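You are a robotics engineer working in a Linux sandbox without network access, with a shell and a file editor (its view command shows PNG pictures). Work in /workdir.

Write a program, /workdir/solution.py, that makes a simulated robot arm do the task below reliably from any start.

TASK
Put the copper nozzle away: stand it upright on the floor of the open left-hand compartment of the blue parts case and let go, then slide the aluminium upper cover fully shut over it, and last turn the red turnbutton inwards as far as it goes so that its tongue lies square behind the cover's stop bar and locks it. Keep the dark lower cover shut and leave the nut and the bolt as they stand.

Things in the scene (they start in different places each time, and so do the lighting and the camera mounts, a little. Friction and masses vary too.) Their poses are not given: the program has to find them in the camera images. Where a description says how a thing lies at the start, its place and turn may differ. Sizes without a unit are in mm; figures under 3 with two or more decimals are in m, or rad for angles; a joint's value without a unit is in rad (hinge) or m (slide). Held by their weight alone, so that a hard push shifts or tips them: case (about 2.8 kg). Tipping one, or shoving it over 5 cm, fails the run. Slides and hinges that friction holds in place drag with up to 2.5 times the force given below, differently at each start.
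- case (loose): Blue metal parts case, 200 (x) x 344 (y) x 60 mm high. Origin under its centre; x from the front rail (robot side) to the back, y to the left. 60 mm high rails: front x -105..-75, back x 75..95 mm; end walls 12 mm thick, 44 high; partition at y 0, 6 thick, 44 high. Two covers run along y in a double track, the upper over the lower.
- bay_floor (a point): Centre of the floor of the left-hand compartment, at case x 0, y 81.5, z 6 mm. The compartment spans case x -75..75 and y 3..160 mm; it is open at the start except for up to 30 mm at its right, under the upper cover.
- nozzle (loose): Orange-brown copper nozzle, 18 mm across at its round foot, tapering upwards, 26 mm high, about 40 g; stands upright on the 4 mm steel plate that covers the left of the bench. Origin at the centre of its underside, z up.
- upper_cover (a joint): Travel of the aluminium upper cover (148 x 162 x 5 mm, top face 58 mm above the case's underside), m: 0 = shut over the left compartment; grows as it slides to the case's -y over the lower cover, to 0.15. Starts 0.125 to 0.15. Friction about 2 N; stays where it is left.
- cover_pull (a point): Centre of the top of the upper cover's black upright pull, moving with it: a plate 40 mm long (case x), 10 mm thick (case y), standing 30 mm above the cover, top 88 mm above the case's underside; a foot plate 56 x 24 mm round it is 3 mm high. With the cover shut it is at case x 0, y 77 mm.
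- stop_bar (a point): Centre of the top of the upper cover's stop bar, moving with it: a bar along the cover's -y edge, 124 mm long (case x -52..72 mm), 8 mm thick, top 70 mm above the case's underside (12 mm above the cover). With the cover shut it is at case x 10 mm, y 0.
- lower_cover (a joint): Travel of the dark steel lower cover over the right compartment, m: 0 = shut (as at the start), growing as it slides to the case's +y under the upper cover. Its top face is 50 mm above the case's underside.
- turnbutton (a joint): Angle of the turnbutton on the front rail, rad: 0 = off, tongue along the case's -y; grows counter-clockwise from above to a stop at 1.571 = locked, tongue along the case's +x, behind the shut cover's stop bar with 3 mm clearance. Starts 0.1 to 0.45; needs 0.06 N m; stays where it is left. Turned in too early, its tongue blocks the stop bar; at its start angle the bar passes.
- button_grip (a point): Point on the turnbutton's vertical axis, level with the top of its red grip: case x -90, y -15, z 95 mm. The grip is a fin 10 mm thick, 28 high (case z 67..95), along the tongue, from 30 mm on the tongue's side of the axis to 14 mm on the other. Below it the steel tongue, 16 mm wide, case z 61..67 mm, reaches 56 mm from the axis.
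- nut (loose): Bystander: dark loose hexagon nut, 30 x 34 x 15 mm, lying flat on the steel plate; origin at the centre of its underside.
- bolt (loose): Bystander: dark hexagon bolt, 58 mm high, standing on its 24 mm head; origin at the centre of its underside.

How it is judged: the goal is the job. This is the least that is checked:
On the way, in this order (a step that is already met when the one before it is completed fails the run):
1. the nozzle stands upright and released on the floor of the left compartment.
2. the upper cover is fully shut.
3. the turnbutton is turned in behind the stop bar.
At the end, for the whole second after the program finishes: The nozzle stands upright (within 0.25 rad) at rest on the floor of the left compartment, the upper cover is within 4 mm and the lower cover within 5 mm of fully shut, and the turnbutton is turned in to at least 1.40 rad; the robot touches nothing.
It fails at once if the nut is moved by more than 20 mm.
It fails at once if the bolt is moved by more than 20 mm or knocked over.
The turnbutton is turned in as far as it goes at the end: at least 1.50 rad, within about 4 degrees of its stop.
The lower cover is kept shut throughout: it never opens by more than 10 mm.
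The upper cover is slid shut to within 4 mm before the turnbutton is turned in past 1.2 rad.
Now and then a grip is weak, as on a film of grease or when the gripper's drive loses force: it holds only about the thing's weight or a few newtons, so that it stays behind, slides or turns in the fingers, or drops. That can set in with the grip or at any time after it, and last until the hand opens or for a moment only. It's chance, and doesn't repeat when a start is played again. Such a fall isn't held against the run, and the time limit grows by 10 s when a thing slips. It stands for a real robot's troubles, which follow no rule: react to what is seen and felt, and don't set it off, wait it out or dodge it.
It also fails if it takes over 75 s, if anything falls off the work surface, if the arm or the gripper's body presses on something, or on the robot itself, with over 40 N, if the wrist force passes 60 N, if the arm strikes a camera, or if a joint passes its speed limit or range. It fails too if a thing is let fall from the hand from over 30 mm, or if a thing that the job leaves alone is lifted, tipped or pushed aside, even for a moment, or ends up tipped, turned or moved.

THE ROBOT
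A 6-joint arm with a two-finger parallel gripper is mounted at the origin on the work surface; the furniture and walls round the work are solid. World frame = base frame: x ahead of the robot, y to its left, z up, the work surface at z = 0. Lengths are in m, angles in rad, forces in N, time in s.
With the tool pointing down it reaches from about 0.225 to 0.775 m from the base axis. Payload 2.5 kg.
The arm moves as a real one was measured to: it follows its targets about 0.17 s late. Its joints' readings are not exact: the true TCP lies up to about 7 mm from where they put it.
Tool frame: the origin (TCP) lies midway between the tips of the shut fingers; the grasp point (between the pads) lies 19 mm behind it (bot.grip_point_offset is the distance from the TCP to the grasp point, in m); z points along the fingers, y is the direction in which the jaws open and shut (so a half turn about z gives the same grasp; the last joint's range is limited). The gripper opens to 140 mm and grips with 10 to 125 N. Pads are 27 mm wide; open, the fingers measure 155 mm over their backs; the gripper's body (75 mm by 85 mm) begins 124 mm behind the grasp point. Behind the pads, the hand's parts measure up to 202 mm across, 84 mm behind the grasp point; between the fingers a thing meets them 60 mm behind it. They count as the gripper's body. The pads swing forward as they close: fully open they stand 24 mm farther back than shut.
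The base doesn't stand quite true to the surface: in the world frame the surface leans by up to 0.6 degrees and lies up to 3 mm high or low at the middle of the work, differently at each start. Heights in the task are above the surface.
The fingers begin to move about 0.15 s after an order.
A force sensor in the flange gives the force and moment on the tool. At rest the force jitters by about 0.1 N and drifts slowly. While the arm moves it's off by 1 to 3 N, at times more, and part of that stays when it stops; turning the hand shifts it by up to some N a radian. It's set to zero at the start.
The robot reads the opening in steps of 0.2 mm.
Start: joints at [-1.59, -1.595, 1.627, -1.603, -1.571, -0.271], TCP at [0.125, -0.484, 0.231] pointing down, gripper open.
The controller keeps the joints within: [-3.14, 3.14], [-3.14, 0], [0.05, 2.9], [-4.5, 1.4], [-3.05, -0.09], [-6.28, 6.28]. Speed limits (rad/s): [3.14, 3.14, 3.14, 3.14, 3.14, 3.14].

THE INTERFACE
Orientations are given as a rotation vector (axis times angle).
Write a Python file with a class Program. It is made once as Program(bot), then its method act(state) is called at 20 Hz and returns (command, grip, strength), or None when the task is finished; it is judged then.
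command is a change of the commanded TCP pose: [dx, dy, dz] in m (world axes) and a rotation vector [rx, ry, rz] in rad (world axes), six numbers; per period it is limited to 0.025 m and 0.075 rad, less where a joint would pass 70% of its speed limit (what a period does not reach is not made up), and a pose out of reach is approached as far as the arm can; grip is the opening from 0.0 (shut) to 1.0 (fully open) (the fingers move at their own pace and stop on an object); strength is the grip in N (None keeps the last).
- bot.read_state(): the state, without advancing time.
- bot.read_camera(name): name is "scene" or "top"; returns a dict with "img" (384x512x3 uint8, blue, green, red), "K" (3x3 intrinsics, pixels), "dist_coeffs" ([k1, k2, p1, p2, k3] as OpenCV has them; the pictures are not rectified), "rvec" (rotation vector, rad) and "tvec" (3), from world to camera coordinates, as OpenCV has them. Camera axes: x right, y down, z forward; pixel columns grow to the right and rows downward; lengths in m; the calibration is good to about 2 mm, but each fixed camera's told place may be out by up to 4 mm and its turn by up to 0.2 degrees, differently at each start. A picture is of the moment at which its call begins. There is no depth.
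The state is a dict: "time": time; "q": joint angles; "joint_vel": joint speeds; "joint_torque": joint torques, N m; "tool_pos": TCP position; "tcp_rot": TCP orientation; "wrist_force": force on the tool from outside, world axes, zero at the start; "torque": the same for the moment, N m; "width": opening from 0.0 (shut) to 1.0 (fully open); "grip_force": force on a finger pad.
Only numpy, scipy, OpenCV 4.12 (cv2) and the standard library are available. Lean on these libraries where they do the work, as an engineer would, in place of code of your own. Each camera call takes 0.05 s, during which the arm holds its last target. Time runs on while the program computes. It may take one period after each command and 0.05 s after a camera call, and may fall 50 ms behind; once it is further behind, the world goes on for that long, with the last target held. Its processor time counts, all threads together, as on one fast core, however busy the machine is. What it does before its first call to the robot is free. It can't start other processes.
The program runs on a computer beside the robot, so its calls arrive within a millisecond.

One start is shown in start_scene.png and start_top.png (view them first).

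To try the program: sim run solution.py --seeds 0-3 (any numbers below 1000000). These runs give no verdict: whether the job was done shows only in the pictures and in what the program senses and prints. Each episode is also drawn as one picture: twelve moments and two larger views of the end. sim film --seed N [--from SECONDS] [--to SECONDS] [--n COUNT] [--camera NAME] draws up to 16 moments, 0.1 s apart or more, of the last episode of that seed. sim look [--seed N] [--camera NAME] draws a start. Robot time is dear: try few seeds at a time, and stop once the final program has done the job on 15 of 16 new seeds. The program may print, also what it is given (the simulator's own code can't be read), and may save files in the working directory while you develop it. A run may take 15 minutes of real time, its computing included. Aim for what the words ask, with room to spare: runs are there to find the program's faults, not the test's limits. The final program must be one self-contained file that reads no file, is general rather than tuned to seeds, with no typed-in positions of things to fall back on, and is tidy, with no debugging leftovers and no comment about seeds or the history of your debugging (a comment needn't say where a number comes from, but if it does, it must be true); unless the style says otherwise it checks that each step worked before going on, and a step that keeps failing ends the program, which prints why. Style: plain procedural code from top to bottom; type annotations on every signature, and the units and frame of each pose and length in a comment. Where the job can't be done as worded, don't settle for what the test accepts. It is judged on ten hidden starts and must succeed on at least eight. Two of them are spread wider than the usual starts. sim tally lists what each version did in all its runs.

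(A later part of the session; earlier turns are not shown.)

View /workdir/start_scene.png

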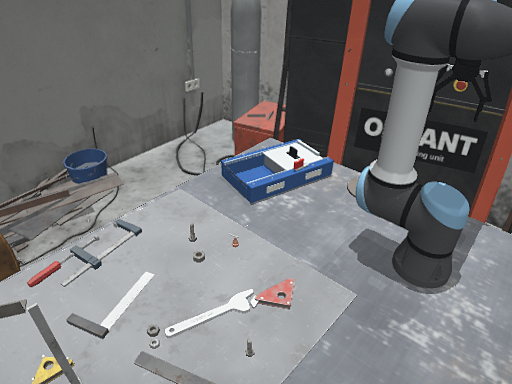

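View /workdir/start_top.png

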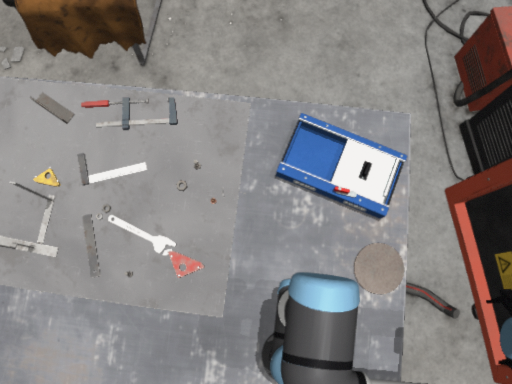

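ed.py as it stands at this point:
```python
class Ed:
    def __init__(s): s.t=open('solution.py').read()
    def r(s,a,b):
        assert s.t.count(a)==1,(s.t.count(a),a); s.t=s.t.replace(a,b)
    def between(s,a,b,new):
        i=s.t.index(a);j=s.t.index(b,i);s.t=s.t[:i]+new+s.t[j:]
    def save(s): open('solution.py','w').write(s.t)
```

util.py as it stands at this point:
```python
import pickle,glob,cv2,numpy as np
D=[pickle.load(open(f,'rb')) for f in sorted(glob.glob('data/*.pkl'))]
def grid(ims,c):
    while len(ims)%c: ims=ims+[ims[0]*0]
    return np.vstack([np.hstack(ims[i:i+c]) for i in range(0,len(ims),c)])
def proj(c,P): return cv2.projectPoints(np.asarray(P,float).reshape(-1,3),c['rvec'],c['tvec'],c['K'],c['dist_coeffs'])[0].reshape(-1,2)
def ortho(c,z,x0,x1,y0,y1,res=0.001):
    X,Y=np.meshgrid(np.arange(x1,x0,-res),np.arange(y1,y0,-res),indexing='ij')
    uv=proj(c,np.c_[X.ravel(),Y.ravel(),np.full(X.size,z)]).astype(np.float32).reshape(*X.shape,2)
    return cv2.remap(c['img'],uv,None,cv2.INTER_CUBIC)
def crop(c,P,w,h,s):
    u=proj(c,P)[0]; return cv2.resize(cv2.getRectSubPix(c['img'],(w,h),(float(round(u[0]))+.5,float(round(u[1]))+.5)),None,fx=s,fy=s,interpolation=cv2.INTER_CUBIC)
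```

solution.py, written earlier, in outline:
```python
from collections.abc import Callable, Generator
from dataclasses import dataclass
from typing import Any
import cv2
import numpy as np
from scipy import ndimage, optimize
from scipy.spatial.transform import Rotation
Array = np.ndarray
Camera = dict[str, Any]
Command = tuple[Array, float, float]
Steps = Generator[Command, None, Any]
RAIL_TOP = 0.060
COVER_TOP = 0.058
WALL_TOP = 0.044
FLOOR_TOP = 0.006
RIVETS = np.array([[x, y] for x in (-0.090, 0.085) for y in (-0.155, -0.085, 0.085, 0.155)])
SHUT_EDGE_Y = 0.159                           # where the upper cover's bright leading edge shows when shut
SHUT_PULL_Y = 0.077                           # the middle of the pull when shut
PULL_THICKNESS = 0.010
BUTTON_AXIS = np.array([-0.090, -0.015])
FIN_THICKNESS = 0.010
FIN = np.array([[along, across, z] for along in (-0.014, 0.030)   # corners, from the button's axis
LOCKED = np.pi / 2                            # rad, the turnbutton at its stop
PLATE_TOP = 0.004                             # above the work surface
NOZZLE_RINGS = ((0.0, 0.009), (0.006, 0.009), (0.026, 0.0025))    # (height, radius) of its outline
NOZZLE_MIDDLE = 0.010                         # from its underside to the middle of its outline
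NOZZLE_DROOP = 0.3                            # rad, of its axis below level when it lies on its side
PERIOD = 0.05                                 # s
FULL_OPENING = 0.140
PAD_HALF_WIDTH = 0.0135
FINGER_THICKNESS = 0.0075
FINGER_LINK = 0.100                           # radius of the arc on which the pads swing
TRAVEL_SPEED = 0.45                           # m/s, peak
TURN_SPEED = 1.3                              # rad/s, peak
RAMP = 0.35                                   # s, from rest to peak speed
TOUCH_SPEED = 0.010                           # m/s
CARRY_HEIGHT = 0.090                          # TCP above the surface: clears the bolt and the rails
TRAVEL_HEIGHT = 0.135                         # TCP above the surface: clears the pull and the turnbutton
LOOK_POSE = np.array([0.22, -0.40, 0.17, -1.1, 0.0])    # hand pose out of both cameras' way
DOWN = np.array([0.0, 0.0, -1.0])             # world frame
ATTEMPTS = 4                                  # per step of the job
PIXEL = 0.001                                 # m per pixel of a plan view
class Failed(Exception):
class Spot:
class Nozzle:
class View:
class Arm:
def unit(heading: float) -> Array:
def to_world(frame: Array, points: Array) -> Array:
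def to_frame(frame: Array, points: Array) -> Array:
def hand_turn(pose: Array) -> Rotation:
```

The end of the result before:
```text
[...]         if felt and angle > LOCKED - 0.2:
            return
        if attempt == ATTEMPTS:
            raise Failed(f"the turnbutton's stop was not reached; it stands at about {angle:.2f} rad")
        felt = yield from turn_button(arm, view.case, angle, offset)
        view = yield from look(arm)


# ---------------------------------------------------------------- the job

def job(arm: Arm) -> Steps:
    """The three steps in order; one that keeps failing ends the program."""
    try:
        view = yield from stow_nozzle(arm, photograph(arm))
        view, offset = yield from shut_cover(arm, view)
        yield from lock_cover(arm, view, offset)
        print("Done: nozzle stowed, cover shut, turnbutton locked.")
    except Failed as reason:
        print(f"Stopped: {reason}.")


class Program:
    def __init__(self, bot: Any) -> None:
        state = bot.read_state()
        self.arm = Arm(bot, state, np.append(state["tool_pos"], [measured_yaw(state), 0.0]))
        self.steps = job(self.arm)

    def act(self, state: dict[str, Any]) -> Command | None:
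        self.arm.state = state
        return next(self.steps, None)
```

```bash
cd /workdir; python3 - <<'E'
import pickle,glob,numpy as np
for n in sorted(glob.glob('logs/*.log')):
    f=open(n,'rb');L=[]
    try:
        while f.peek(1): L.append(pickle.load(f))
    except Exception: continue
    g=lambda k:[round(l[1]['tool_pos'][2]*1e3,1) for l in L if l[0].startswith(k[0]) and l[0].endswith(k[1])][:1]
    a,b,c=g(('move_st','touch_surface/touch_down/feel')),g(('move_st','carry/touch_down/feel')),g(('push','touch_surface/touch_down/feel'))
    if a and c: print(round(a[0]+2.7-4,1),b and round(b[0]-7,1),round(c[0]-58,1),end=' | ')
from ed import Ed
e=Ed()
e.r("surface - nominal, 0.008","surface - nominal, 0.012")
e.r('''    yield from move_to_height(arm, near_floor, 0.15, slipped)
    if slipped():                                                     # it may hang lower in the fingers
        yield from move_to_height(arm, min(arm.pose[2], near_floor + 0.020), 0.15, lost)
''','''    yield from move_to_height(arm, near_floor, 0.08, slipped)
    if slipped():                                                     # it may hang lower, or lie under the fingers
        yield from step(arm, np.append(arm.state["tool_pos"] - 0.005 * DOWN, arm.pose[3:]))
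        yield from move_to_height(arm, min(arm.pose[2], near_floor + 0.020), 0.08, lost)
''')
e.r("    opening = 0.036                                                   # m\n    axis","    opening = 0.044                                                   # m\n    axis")
e.r("feel(arm, across, 0.030,","feel(arm, across, 0.036,")
e.r("[0.010, 0.085, CARRY_HEIGHT + arm.rise])","[0.010, 0.085, CARRY_HEIGHT + arm.rise])     # m, given in the case frame")
e.r("[0.0, 0.080, CARRY_HEIGHT + arm.rise])","[0.0, 0.080, CARRY_HEIGHT + arm.rise])       # m, given in the case frame")
e.r("[0.0, 0.128, 0.045 + arm.rise])","[0.0, 0.128, 0.045 + arm.rise])               # m, given in the case frame")
e.r("    foot = nozzle.middle - 0.004 * unit(heading)\n","    foot = nozzle.middle - 0.004 * unit(heading)                      # m, world\n")
e.r("    floor = arm.pose[2]\n","    floor = arm.pose[2]                                               # m, world z\n")
e.r("    near_floor = FLOOR_TOP + arm.rise + hang + arm.doubt\n","    near_floor = FLOOR_TOP + arm.rise + hang + arm.doubt              # m, world z\n")
e.r("    gap = (opening - FIN_THICKNESS) / 2\n","    gap = (opening - FIN_THICKNESS) / 2                               # m, from a pad to the centred fin\n")
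e.r("    left = travel + 0.005 - (arm.pose[:3] - contact) @ along\n","    left = travel + 0.005 - (arm.pose[:3] - contact) @ along          # m, at most, to the stop\n")
e.r("    reach = np.array([PAD","    reach = np.array([PAD")
e.r('''    """Move smoothly, on an arc about the base, to a hand pose at a peak speed (m/s), or until told to stop."""
''','''    """Move smoothly, on an arc about the base, to a hand pose at a peak speed (m/s), or until told to stop."""
''')
e.r('''    for arm.opening in np.linspace(start, opening, int(abs(opening - start) / (speed * PERIOD)) + 2)[1:]:
''','''    for target in np.linspace(start, opening, int(abs(opening - start) / (speed * PERIOD)) + 2)[1:]:
        arm.opening = target
''')
e.r("    return to_frame(case, contact)[1] - behind","    return to_frame(case, contact)[1] - behind")
e.save()
E
echo; sim run solution.py --seeds 100-107
```

```text
4.1 3.1 2.2 | 5.2 7.7 8.3 | 6.1 5.9 6.8 | 3.2 3.5 4.2 | 7.9 10.0 10.0 | 7.6 6.2 4.6 | 4.7 4.8 5.2 | 4.7 4.8 5.2 | 3.1 [] 1.3 | 4.2 [] 4.3 | 6.3 [] 3.7 | 8.1 6.1 6.2 | 5.4 [] 7.1 | 9.4 [] 4.0 | 3.9 [] 10.6 | 6.6 8.1 8.8 | 8.2 7.5 6.2 | 
seed 100: ran (44.13 s, 0.57 s of it while the program computed)
  peaks (forces smoothed over 0.04 s; joint_speed as a share of its limit): {'wrist_N': 16.22, 'joint_speed': 0.6}
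  printed:
    Done: nozzle stowed, cover shut, turnbutton locked.
seed 101: ran (43.27 s, 0.32 s of it while the program computed)
  peaks (forces smoothed over 0.04 s; joint_speed as a share of its limit): {'wrist_N': 14.0, 'joint_speed': 0.6}
  printed:
    Done: nozzle stowed, cover shut, turnbutton locked.
seed 102: ran (42.48 s, 0.42 s of it while the program computed)
  peaks (forces smoothed over 0.04 s; joint_speed as a share of its limit): {'wrist_N': 17.06, 'joint_speed': 0.59}
  printed:
    Done: nozzle stowed, cover shut, turnbutton locked.
seed 103: ran (41.12 s, 0.22 s of it while the program computed)
  peaks (forces smoothed over 0.04 s; joint_speed as a share of its limit): {'wrist_N': 22.94, 'joint_speed': 0.6}
  printed:
    Done: nozzle stowed, cover shut, turnbutton locked.
seed 104: ran (43.77 s, 0.42 s of it while the program computed)
  peaks (forces smoothed over 0.04 s; joint_speed as a share of its limit): {'wrist_N': 19.58, 'joint_speed': 0.58}
  printed:
    Done: nozzle stowed, cover shut, turnbutton locked.
seed 105: ran (42.18 s, 0.33 s of it while the program computed)
  peaks (forces smoothed over 0.04 s; joint_speed as a share of its limit): {'wrist_N': 15.62, 'joint_speed': 0.59}
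  printed:
    Done: nozzle stowed, cover shut, turnbutton locked.
seed 106: ran (41.96 s, 0.21 s of it while the program computed)
  peaks (forces smoothed over 0.04 s; joint_speed as a share of its limit): {'wrist_N': 16.94, 'joint_speed': 0.57}
  printed:
    Done: nozzle stowed, cover shut, turnbutton locked.
seed 107: ran (41.21 s, 0.36 s of it while the program computed)
  peaks (forces smoothed over 0.04 s; joint_speed as a share of its limit): {'wrist_N': 25.76, 'joint_speed': 0.58}
  printed:
    Done: nozzle stowed, cover shut, turnbutton locked.
seed 100 drawn, picture: /workdir/pics/film_53_100.png
seed 101 drawn, picture: /workdir/pics/film_53_101.png
seed 102 drawn, picture: /workdir/pics/film_53_102.png
seed 103 drawn, picture: /workdir/pics/film_53_103.png
seed 104 drawn, picture: /workdir/pics/film_53_104.png
seed 105 drawn, picture: /workdir/pics/film_53_105.png
seed 106 drawn, picture: /workdir/pics/film_53_106.png
seed 107 drawn, picture: /workdir/pics/film_53_107.png
8 run
```

```bash
cd /workdir; sim run solution.py --seeds 108-115 | grep -v -e drawn -e printed; python3 - <<'E'
import cv2,glob,numpy as np
from util import grid
a=[];b=[]
for s in range(100,116):
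    im=cv2.imread(sorted(glob.glob(f'pics/film_*_{s}.png'))[-1])
    t=cv2.resize(im[765:965,130:490],None,fx=1.38,fy=1.38,interpolation=cv2.INTER_CUBIC);cv2.putText(t,str(s),(4,16),0,.6,(0,255,255),2);a.append(t)
    t=cv2.resize(im[225+70:225+185,300+70:300+200],None,fx=3.6,fy=3.6,interpolation=cv2.INTER_CUBIC);cv2.putText(t,str(s),(4,16),0,.6,(0,255,255),2);b.append(t)
cv2.imwrite('a.png',grid(a,4));cv2.imwrite('b.png',grid(b,4))
E
```

View /workdir/a.png

View /workdir/b.png

```text
seed 108: ran (43.85 s, 0.5 s of it while the program computed)
  peaks (forces smoothed over 0.04 s; joint_speed as a share of its limit): {'wrist_N': 19.85, 'joint_speed': 0.57}
    Done: nozzle stowed, cover shut, turnbutton locked.
seed 109: ran (41.98 s, 0.47 s of it while the program computed)
  peaks (forces smoothed over 0.04 s; joint_speed as a share of its limit): {'wrist_N': 15.51, 'joint_speed': 0.59}
    Done: nozzle stowed, cover shut, turnbutton locked.
seed 110: ran (42.83 s, 0.53 s of it while the program computed)
  peaks (forces smoothed over 0.04 s; joint_speed as a share of its limit): {'wrist_N': 15.76, 'joint_speed': 0.59}
    Done: nozzle stowed, cover shut, turnbutton locked.
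seed 111: ran (44.29 s, 0.29 s of it while the program computed)
  peaks (forces smoothed over 0.04 s; joint_speed as a share of its limit): {'wrist_N': 14.83, 'joint_speed': 0.6}
    Done: nozzle stowed, cover shut, turnbutton locked.
seed 112: ran (42.42 s, 0.42 s of it while the program computed)
  peaks (forces smoothed over 0.04 s; joint_speed as a share of its limit): {'wrist_N': 13.85, 'joint_speed': 0.59}
    Done: nozzle stowed, cover shut, turnbutton locked.
seed 113: ran (41.81 s, 0.36 s of it while the program computed)
  peaks (forces smoothed over 0.04 s; joint_speed as a share of its limit): {'wrist_N': 26.82, 'joint_speed': 0.61}
    Done: nozzle stowed, cover shut, turnbutton locked.
seed 114: ran (42.58 s, 0.53 s of it while the program computed)
  peaks (forces smoothed over 0.04 s; joint_speed as a share of its limit): {'wrist_N': 12.76, 'joint_speed': 0.59}
    Done: nozzle stowed, cover shut, turnbutton locked.
seed 115: ran (44.6 s, 0.45 s of it while the program computed)
  peaks (forces smoothed over 0.04 s; joint_speed as a share of its limit): {'wrist_N': 15.47, 'joint_speed': 0.58}
    Done: nozzle stowed, cover shut, turnbutton locked.
8 run
```

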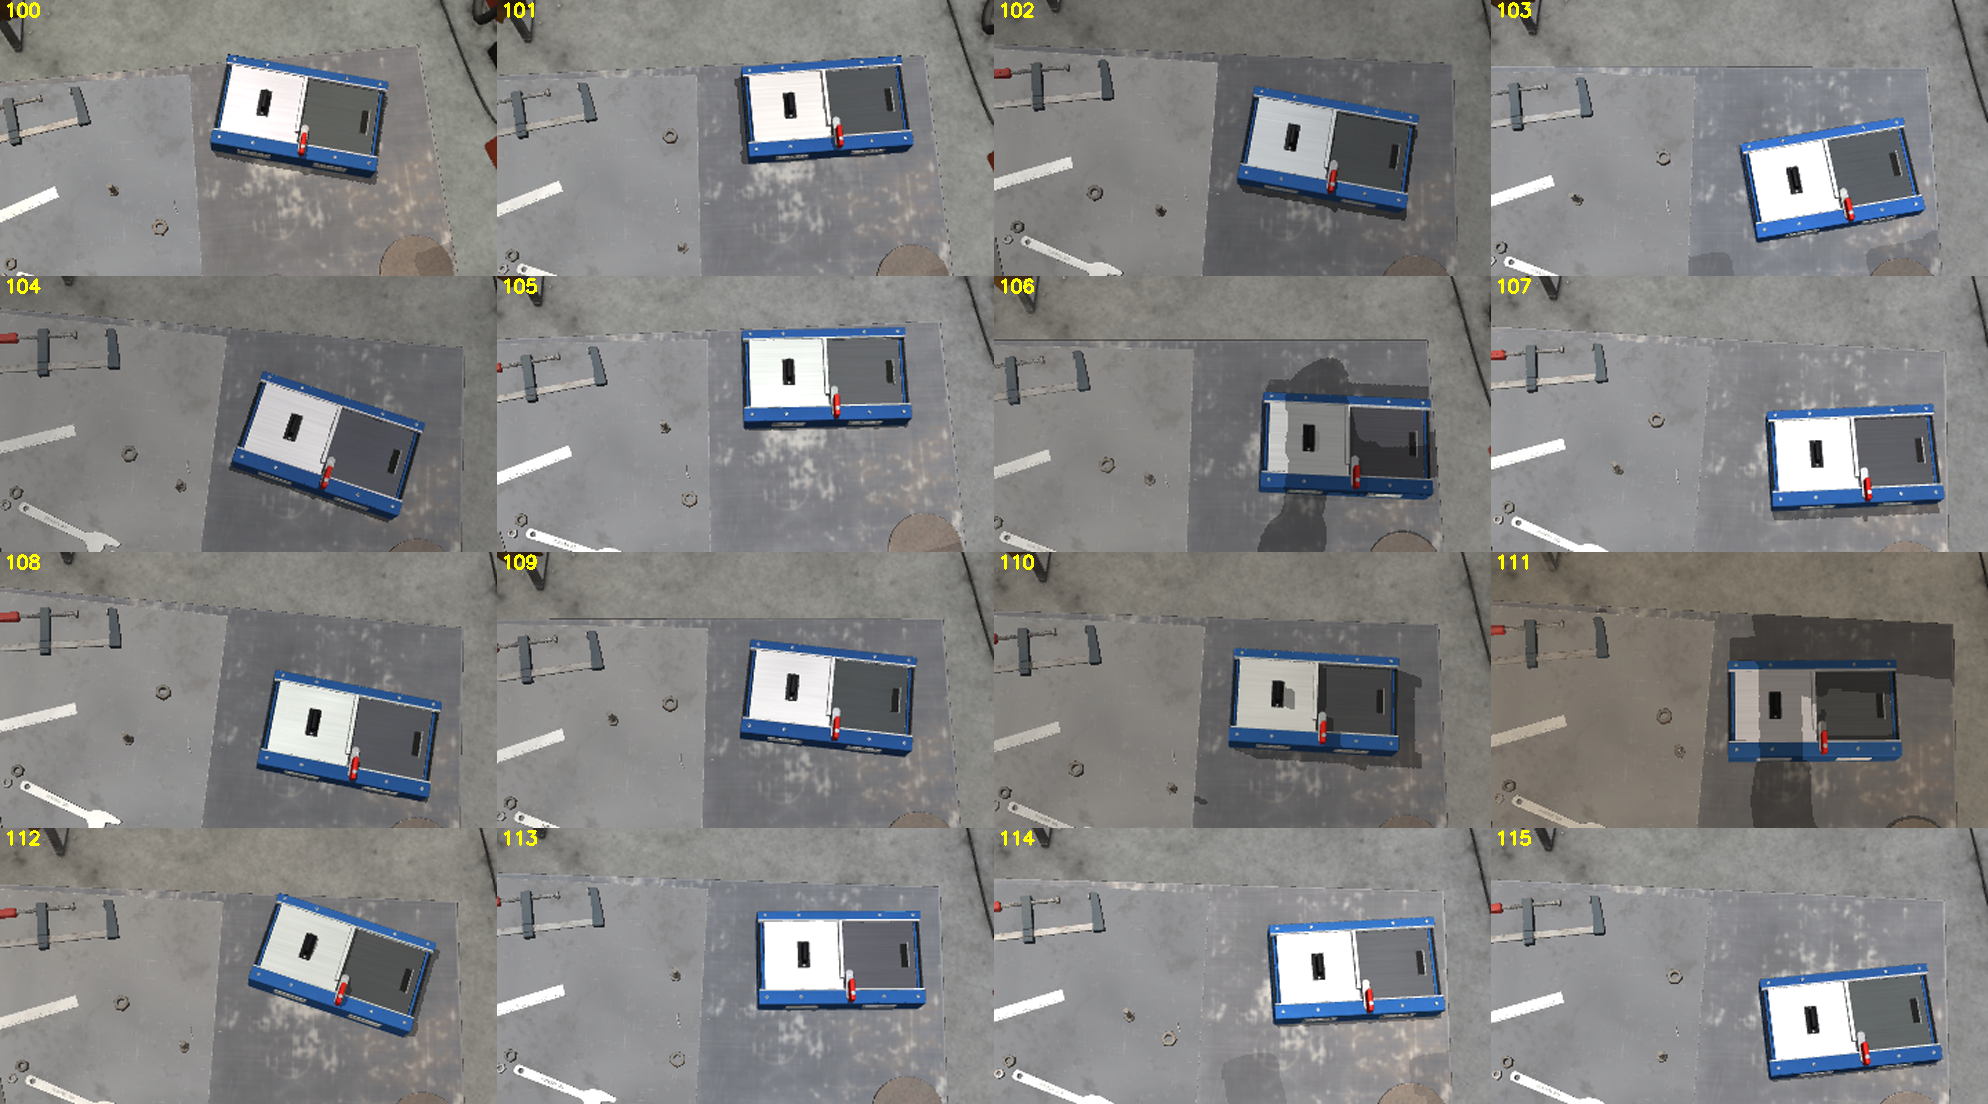

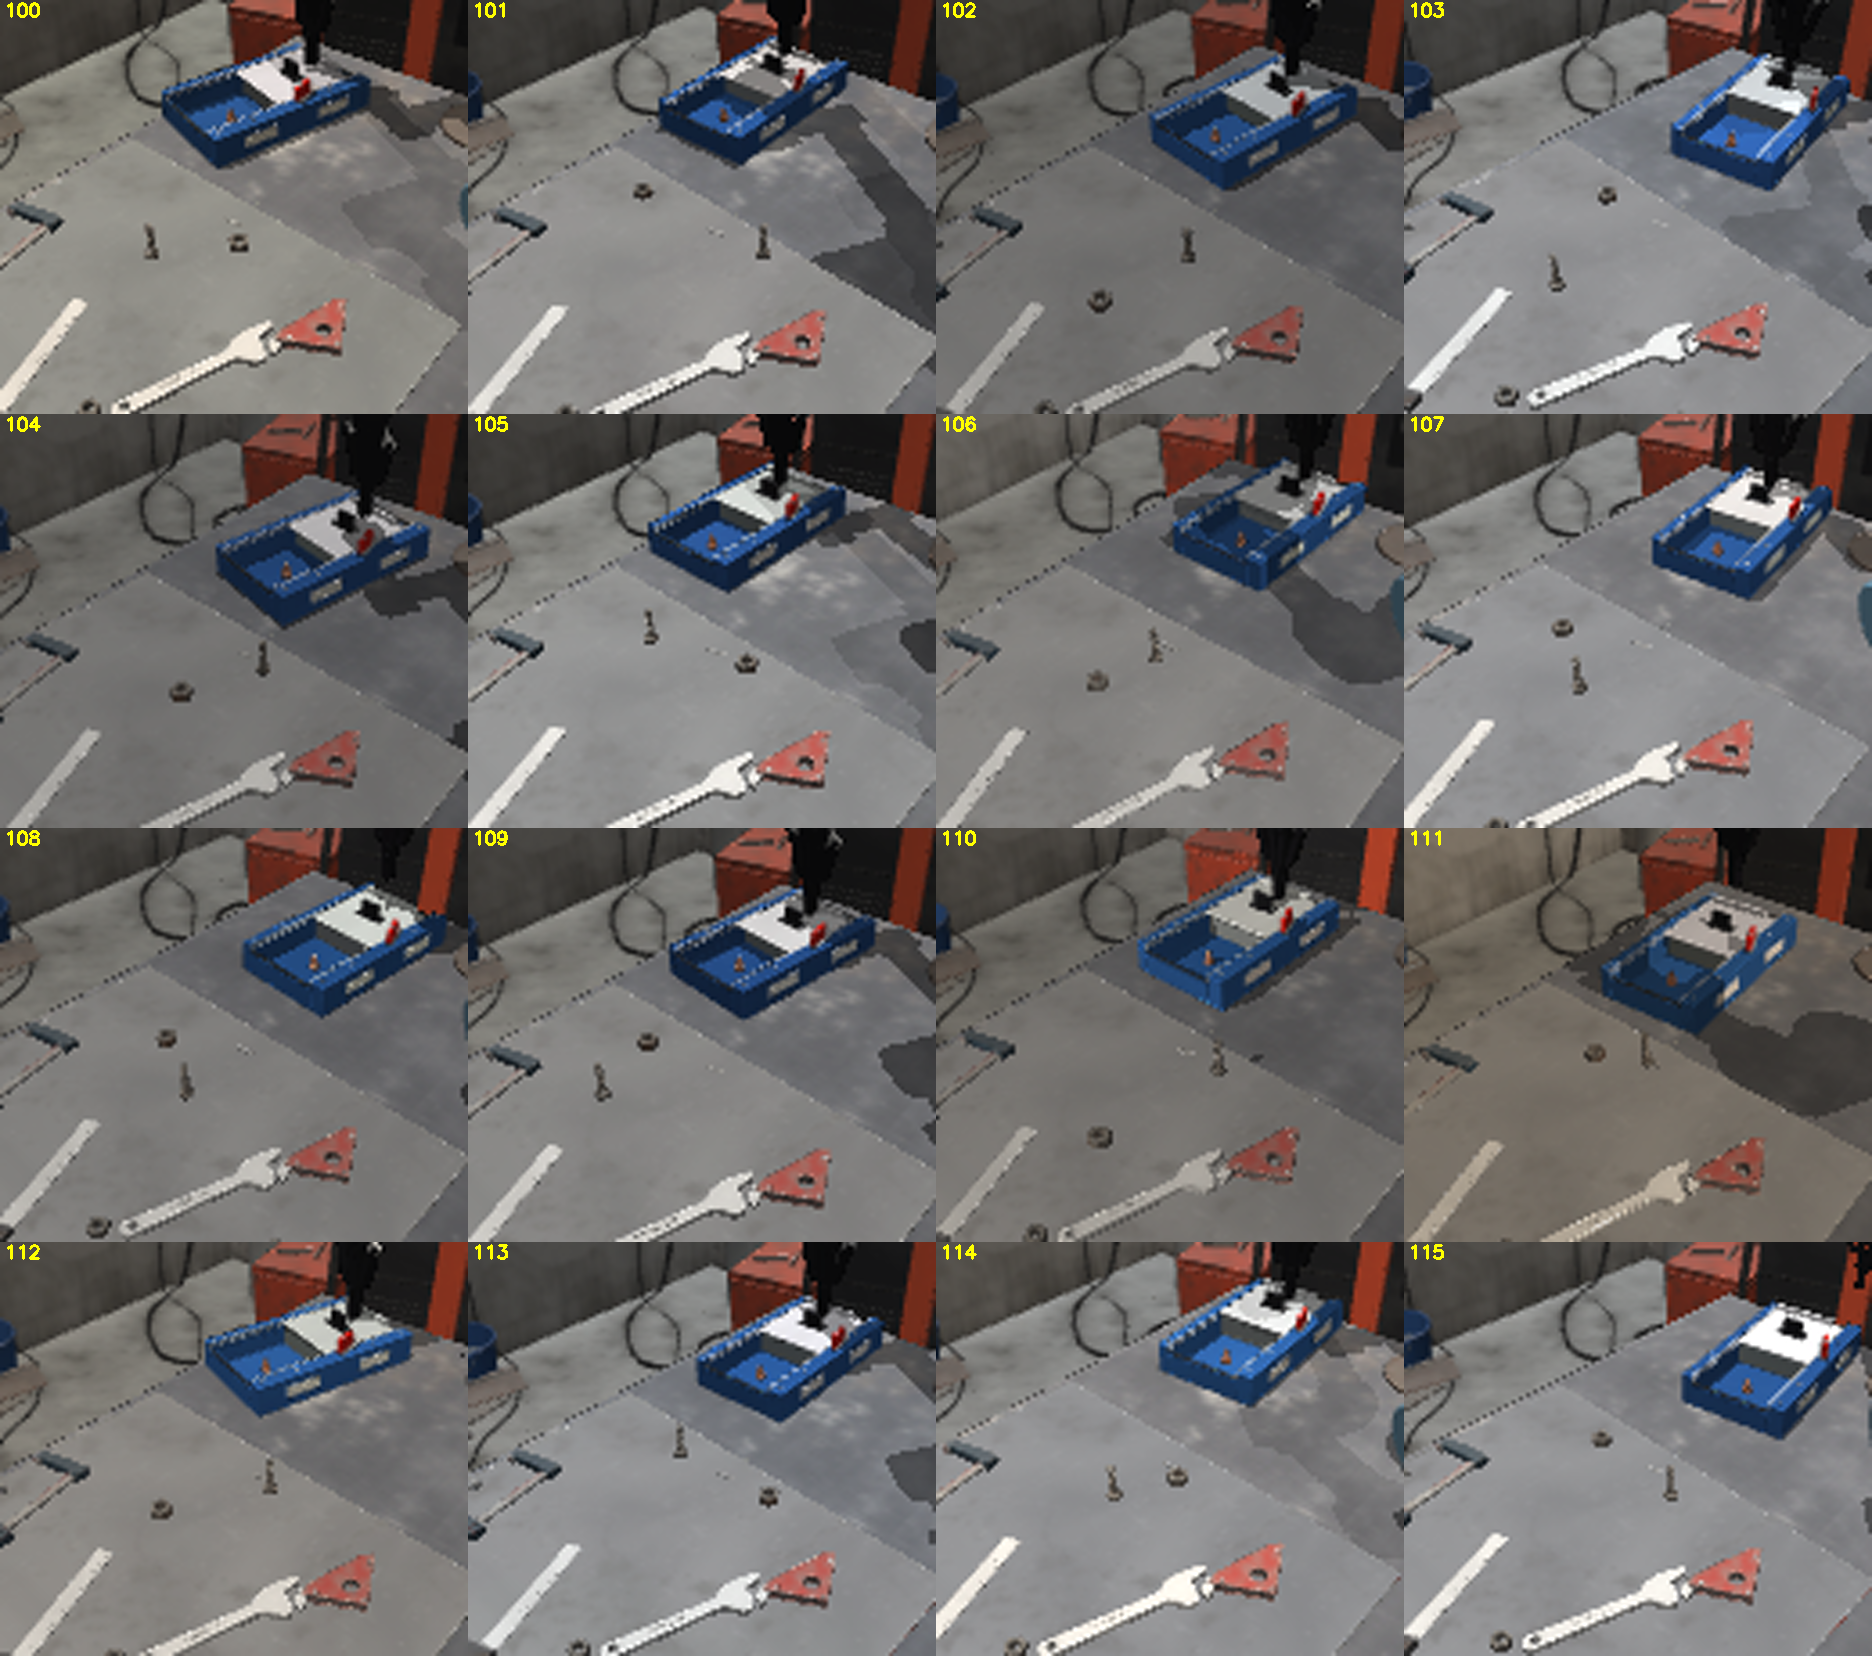

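```bash
cd /workdir; python3 - <<'E'
import ast,numpy as np
from solution import *
for lose_at,w in((20,0.),(62,0.),(62,.009)):
    pose=np.array([.5,.3,.01,0,0]);pos=pose[:3].copy();R=hand_turn(pose)
    st=lambda w:dict(tool_pos=pos.copy(),tcp_rot=R.as_rotvec(),width=w/.14,wrist_force=np.array([0,0,20.*(pos[2]<.012)]))
    a=Arm(None,st(.015),pose,0.,25.,0.,.012);g=carry(a,np.array([.55,0,.09,0,0]),.001);i=0
    try:
        while True:
            c=next(g)[0];assert np.linalg.norm(c[:3])<.025;pos+=c[:3];i+=1;a.state=st(.015 if i<lose_at else w)
    except StopIteration as s: print(lose_at,w,s.value,i,pos.round(3))
src=open('solution.py').read()
print([f.name for f in ast.walk(ast.parse(src)) if isinstance(f,ast.FunctionDef) and (f.returns is None or any(a.annotation is None and a.arg!='self' for a in f.args.args))])
E
grep -n -i -E "print|open\(|seed" solution.py; wc -l solution.py; sim tally | tail -25
```

```text
20 0.0 False 21 [0.512 0.273 0.095]
62 0.0 False 63 [0.55  0.    0.029]
62 0.009 True 106 [0.55  0.    0.012]
[]
772:        print("Done: nozzle stowed, cover shut, turnbutton locked.")
774:        print(f"Stopped: {reason}.")
785 solution.py
versions 1-3: 15 runs
version 4, exp.py: 1 runs, on seeds 3; peak wrist force 9 N, highest fall 0 mm, largest shift of a thing to be left alone 0 mm
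version 5, exp.py: 1 runs, on seeds 3; peak wrist force 11 N, highest fall 0 mm, largest shift of a thing to be left alone 0 mm
version 6, dev.py: 7 runs, on seeds 3,20-25; peak wrist force 14 N, highest fall 0 mm, largest shift of a thing to be left alone 0 mm
version 7, dev.py: 1 runs, on seeds 25; peak wrist force 14 N, highest fall 0 mm, largest shift of a thing to be left alone 0 mm
version 8, devk.py: 2 runs, on seeds 30-31; peak wrist force 14 N, highest fall 0 mm, largest shift of a thing to be left alone 0 mm
version 9, devk.py: 2 runs, on seeds 30-31; peak wrist force 15 N, highest fall 10 mm, largest shift of a thing to be left alone 0 mm
version 10, devd.py: 4 runs, on seeds 32-35; peak wrist force 22 N, highest fall 67 mm, largest shift of a thing to be left alone 0 mm
version 11, devk.py: 3 runs, on seeds 36-38; peak wrist force 15 N, highest fall 18 mm, largest shift of a thing to be left alone 0 mm
version 12, devd.py: 4 runs, on seeds 32,39-41; peak wrist force 19 N, highest fall 55 mm, largest shift of a thing to be left alone 0 mm
version 13, devk.py: 3 runs, on seeds 36-38; peak wrist force 19 N, highest fall 14 mm, largest shift of a thing to be left alone 0 mm
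version 14, devd.py: 2 runs, on seeds 42-43; peak wrist force 19 N, highest fall 0 mm, largest shift of a thing to be left alone 0 mm
version 15, solution.py as it stands: 16 runs, on seeds 100-115; peak wrist force 27 N, highest fall 0 mm, largest shift of a thing to be left alone 0 mm
```

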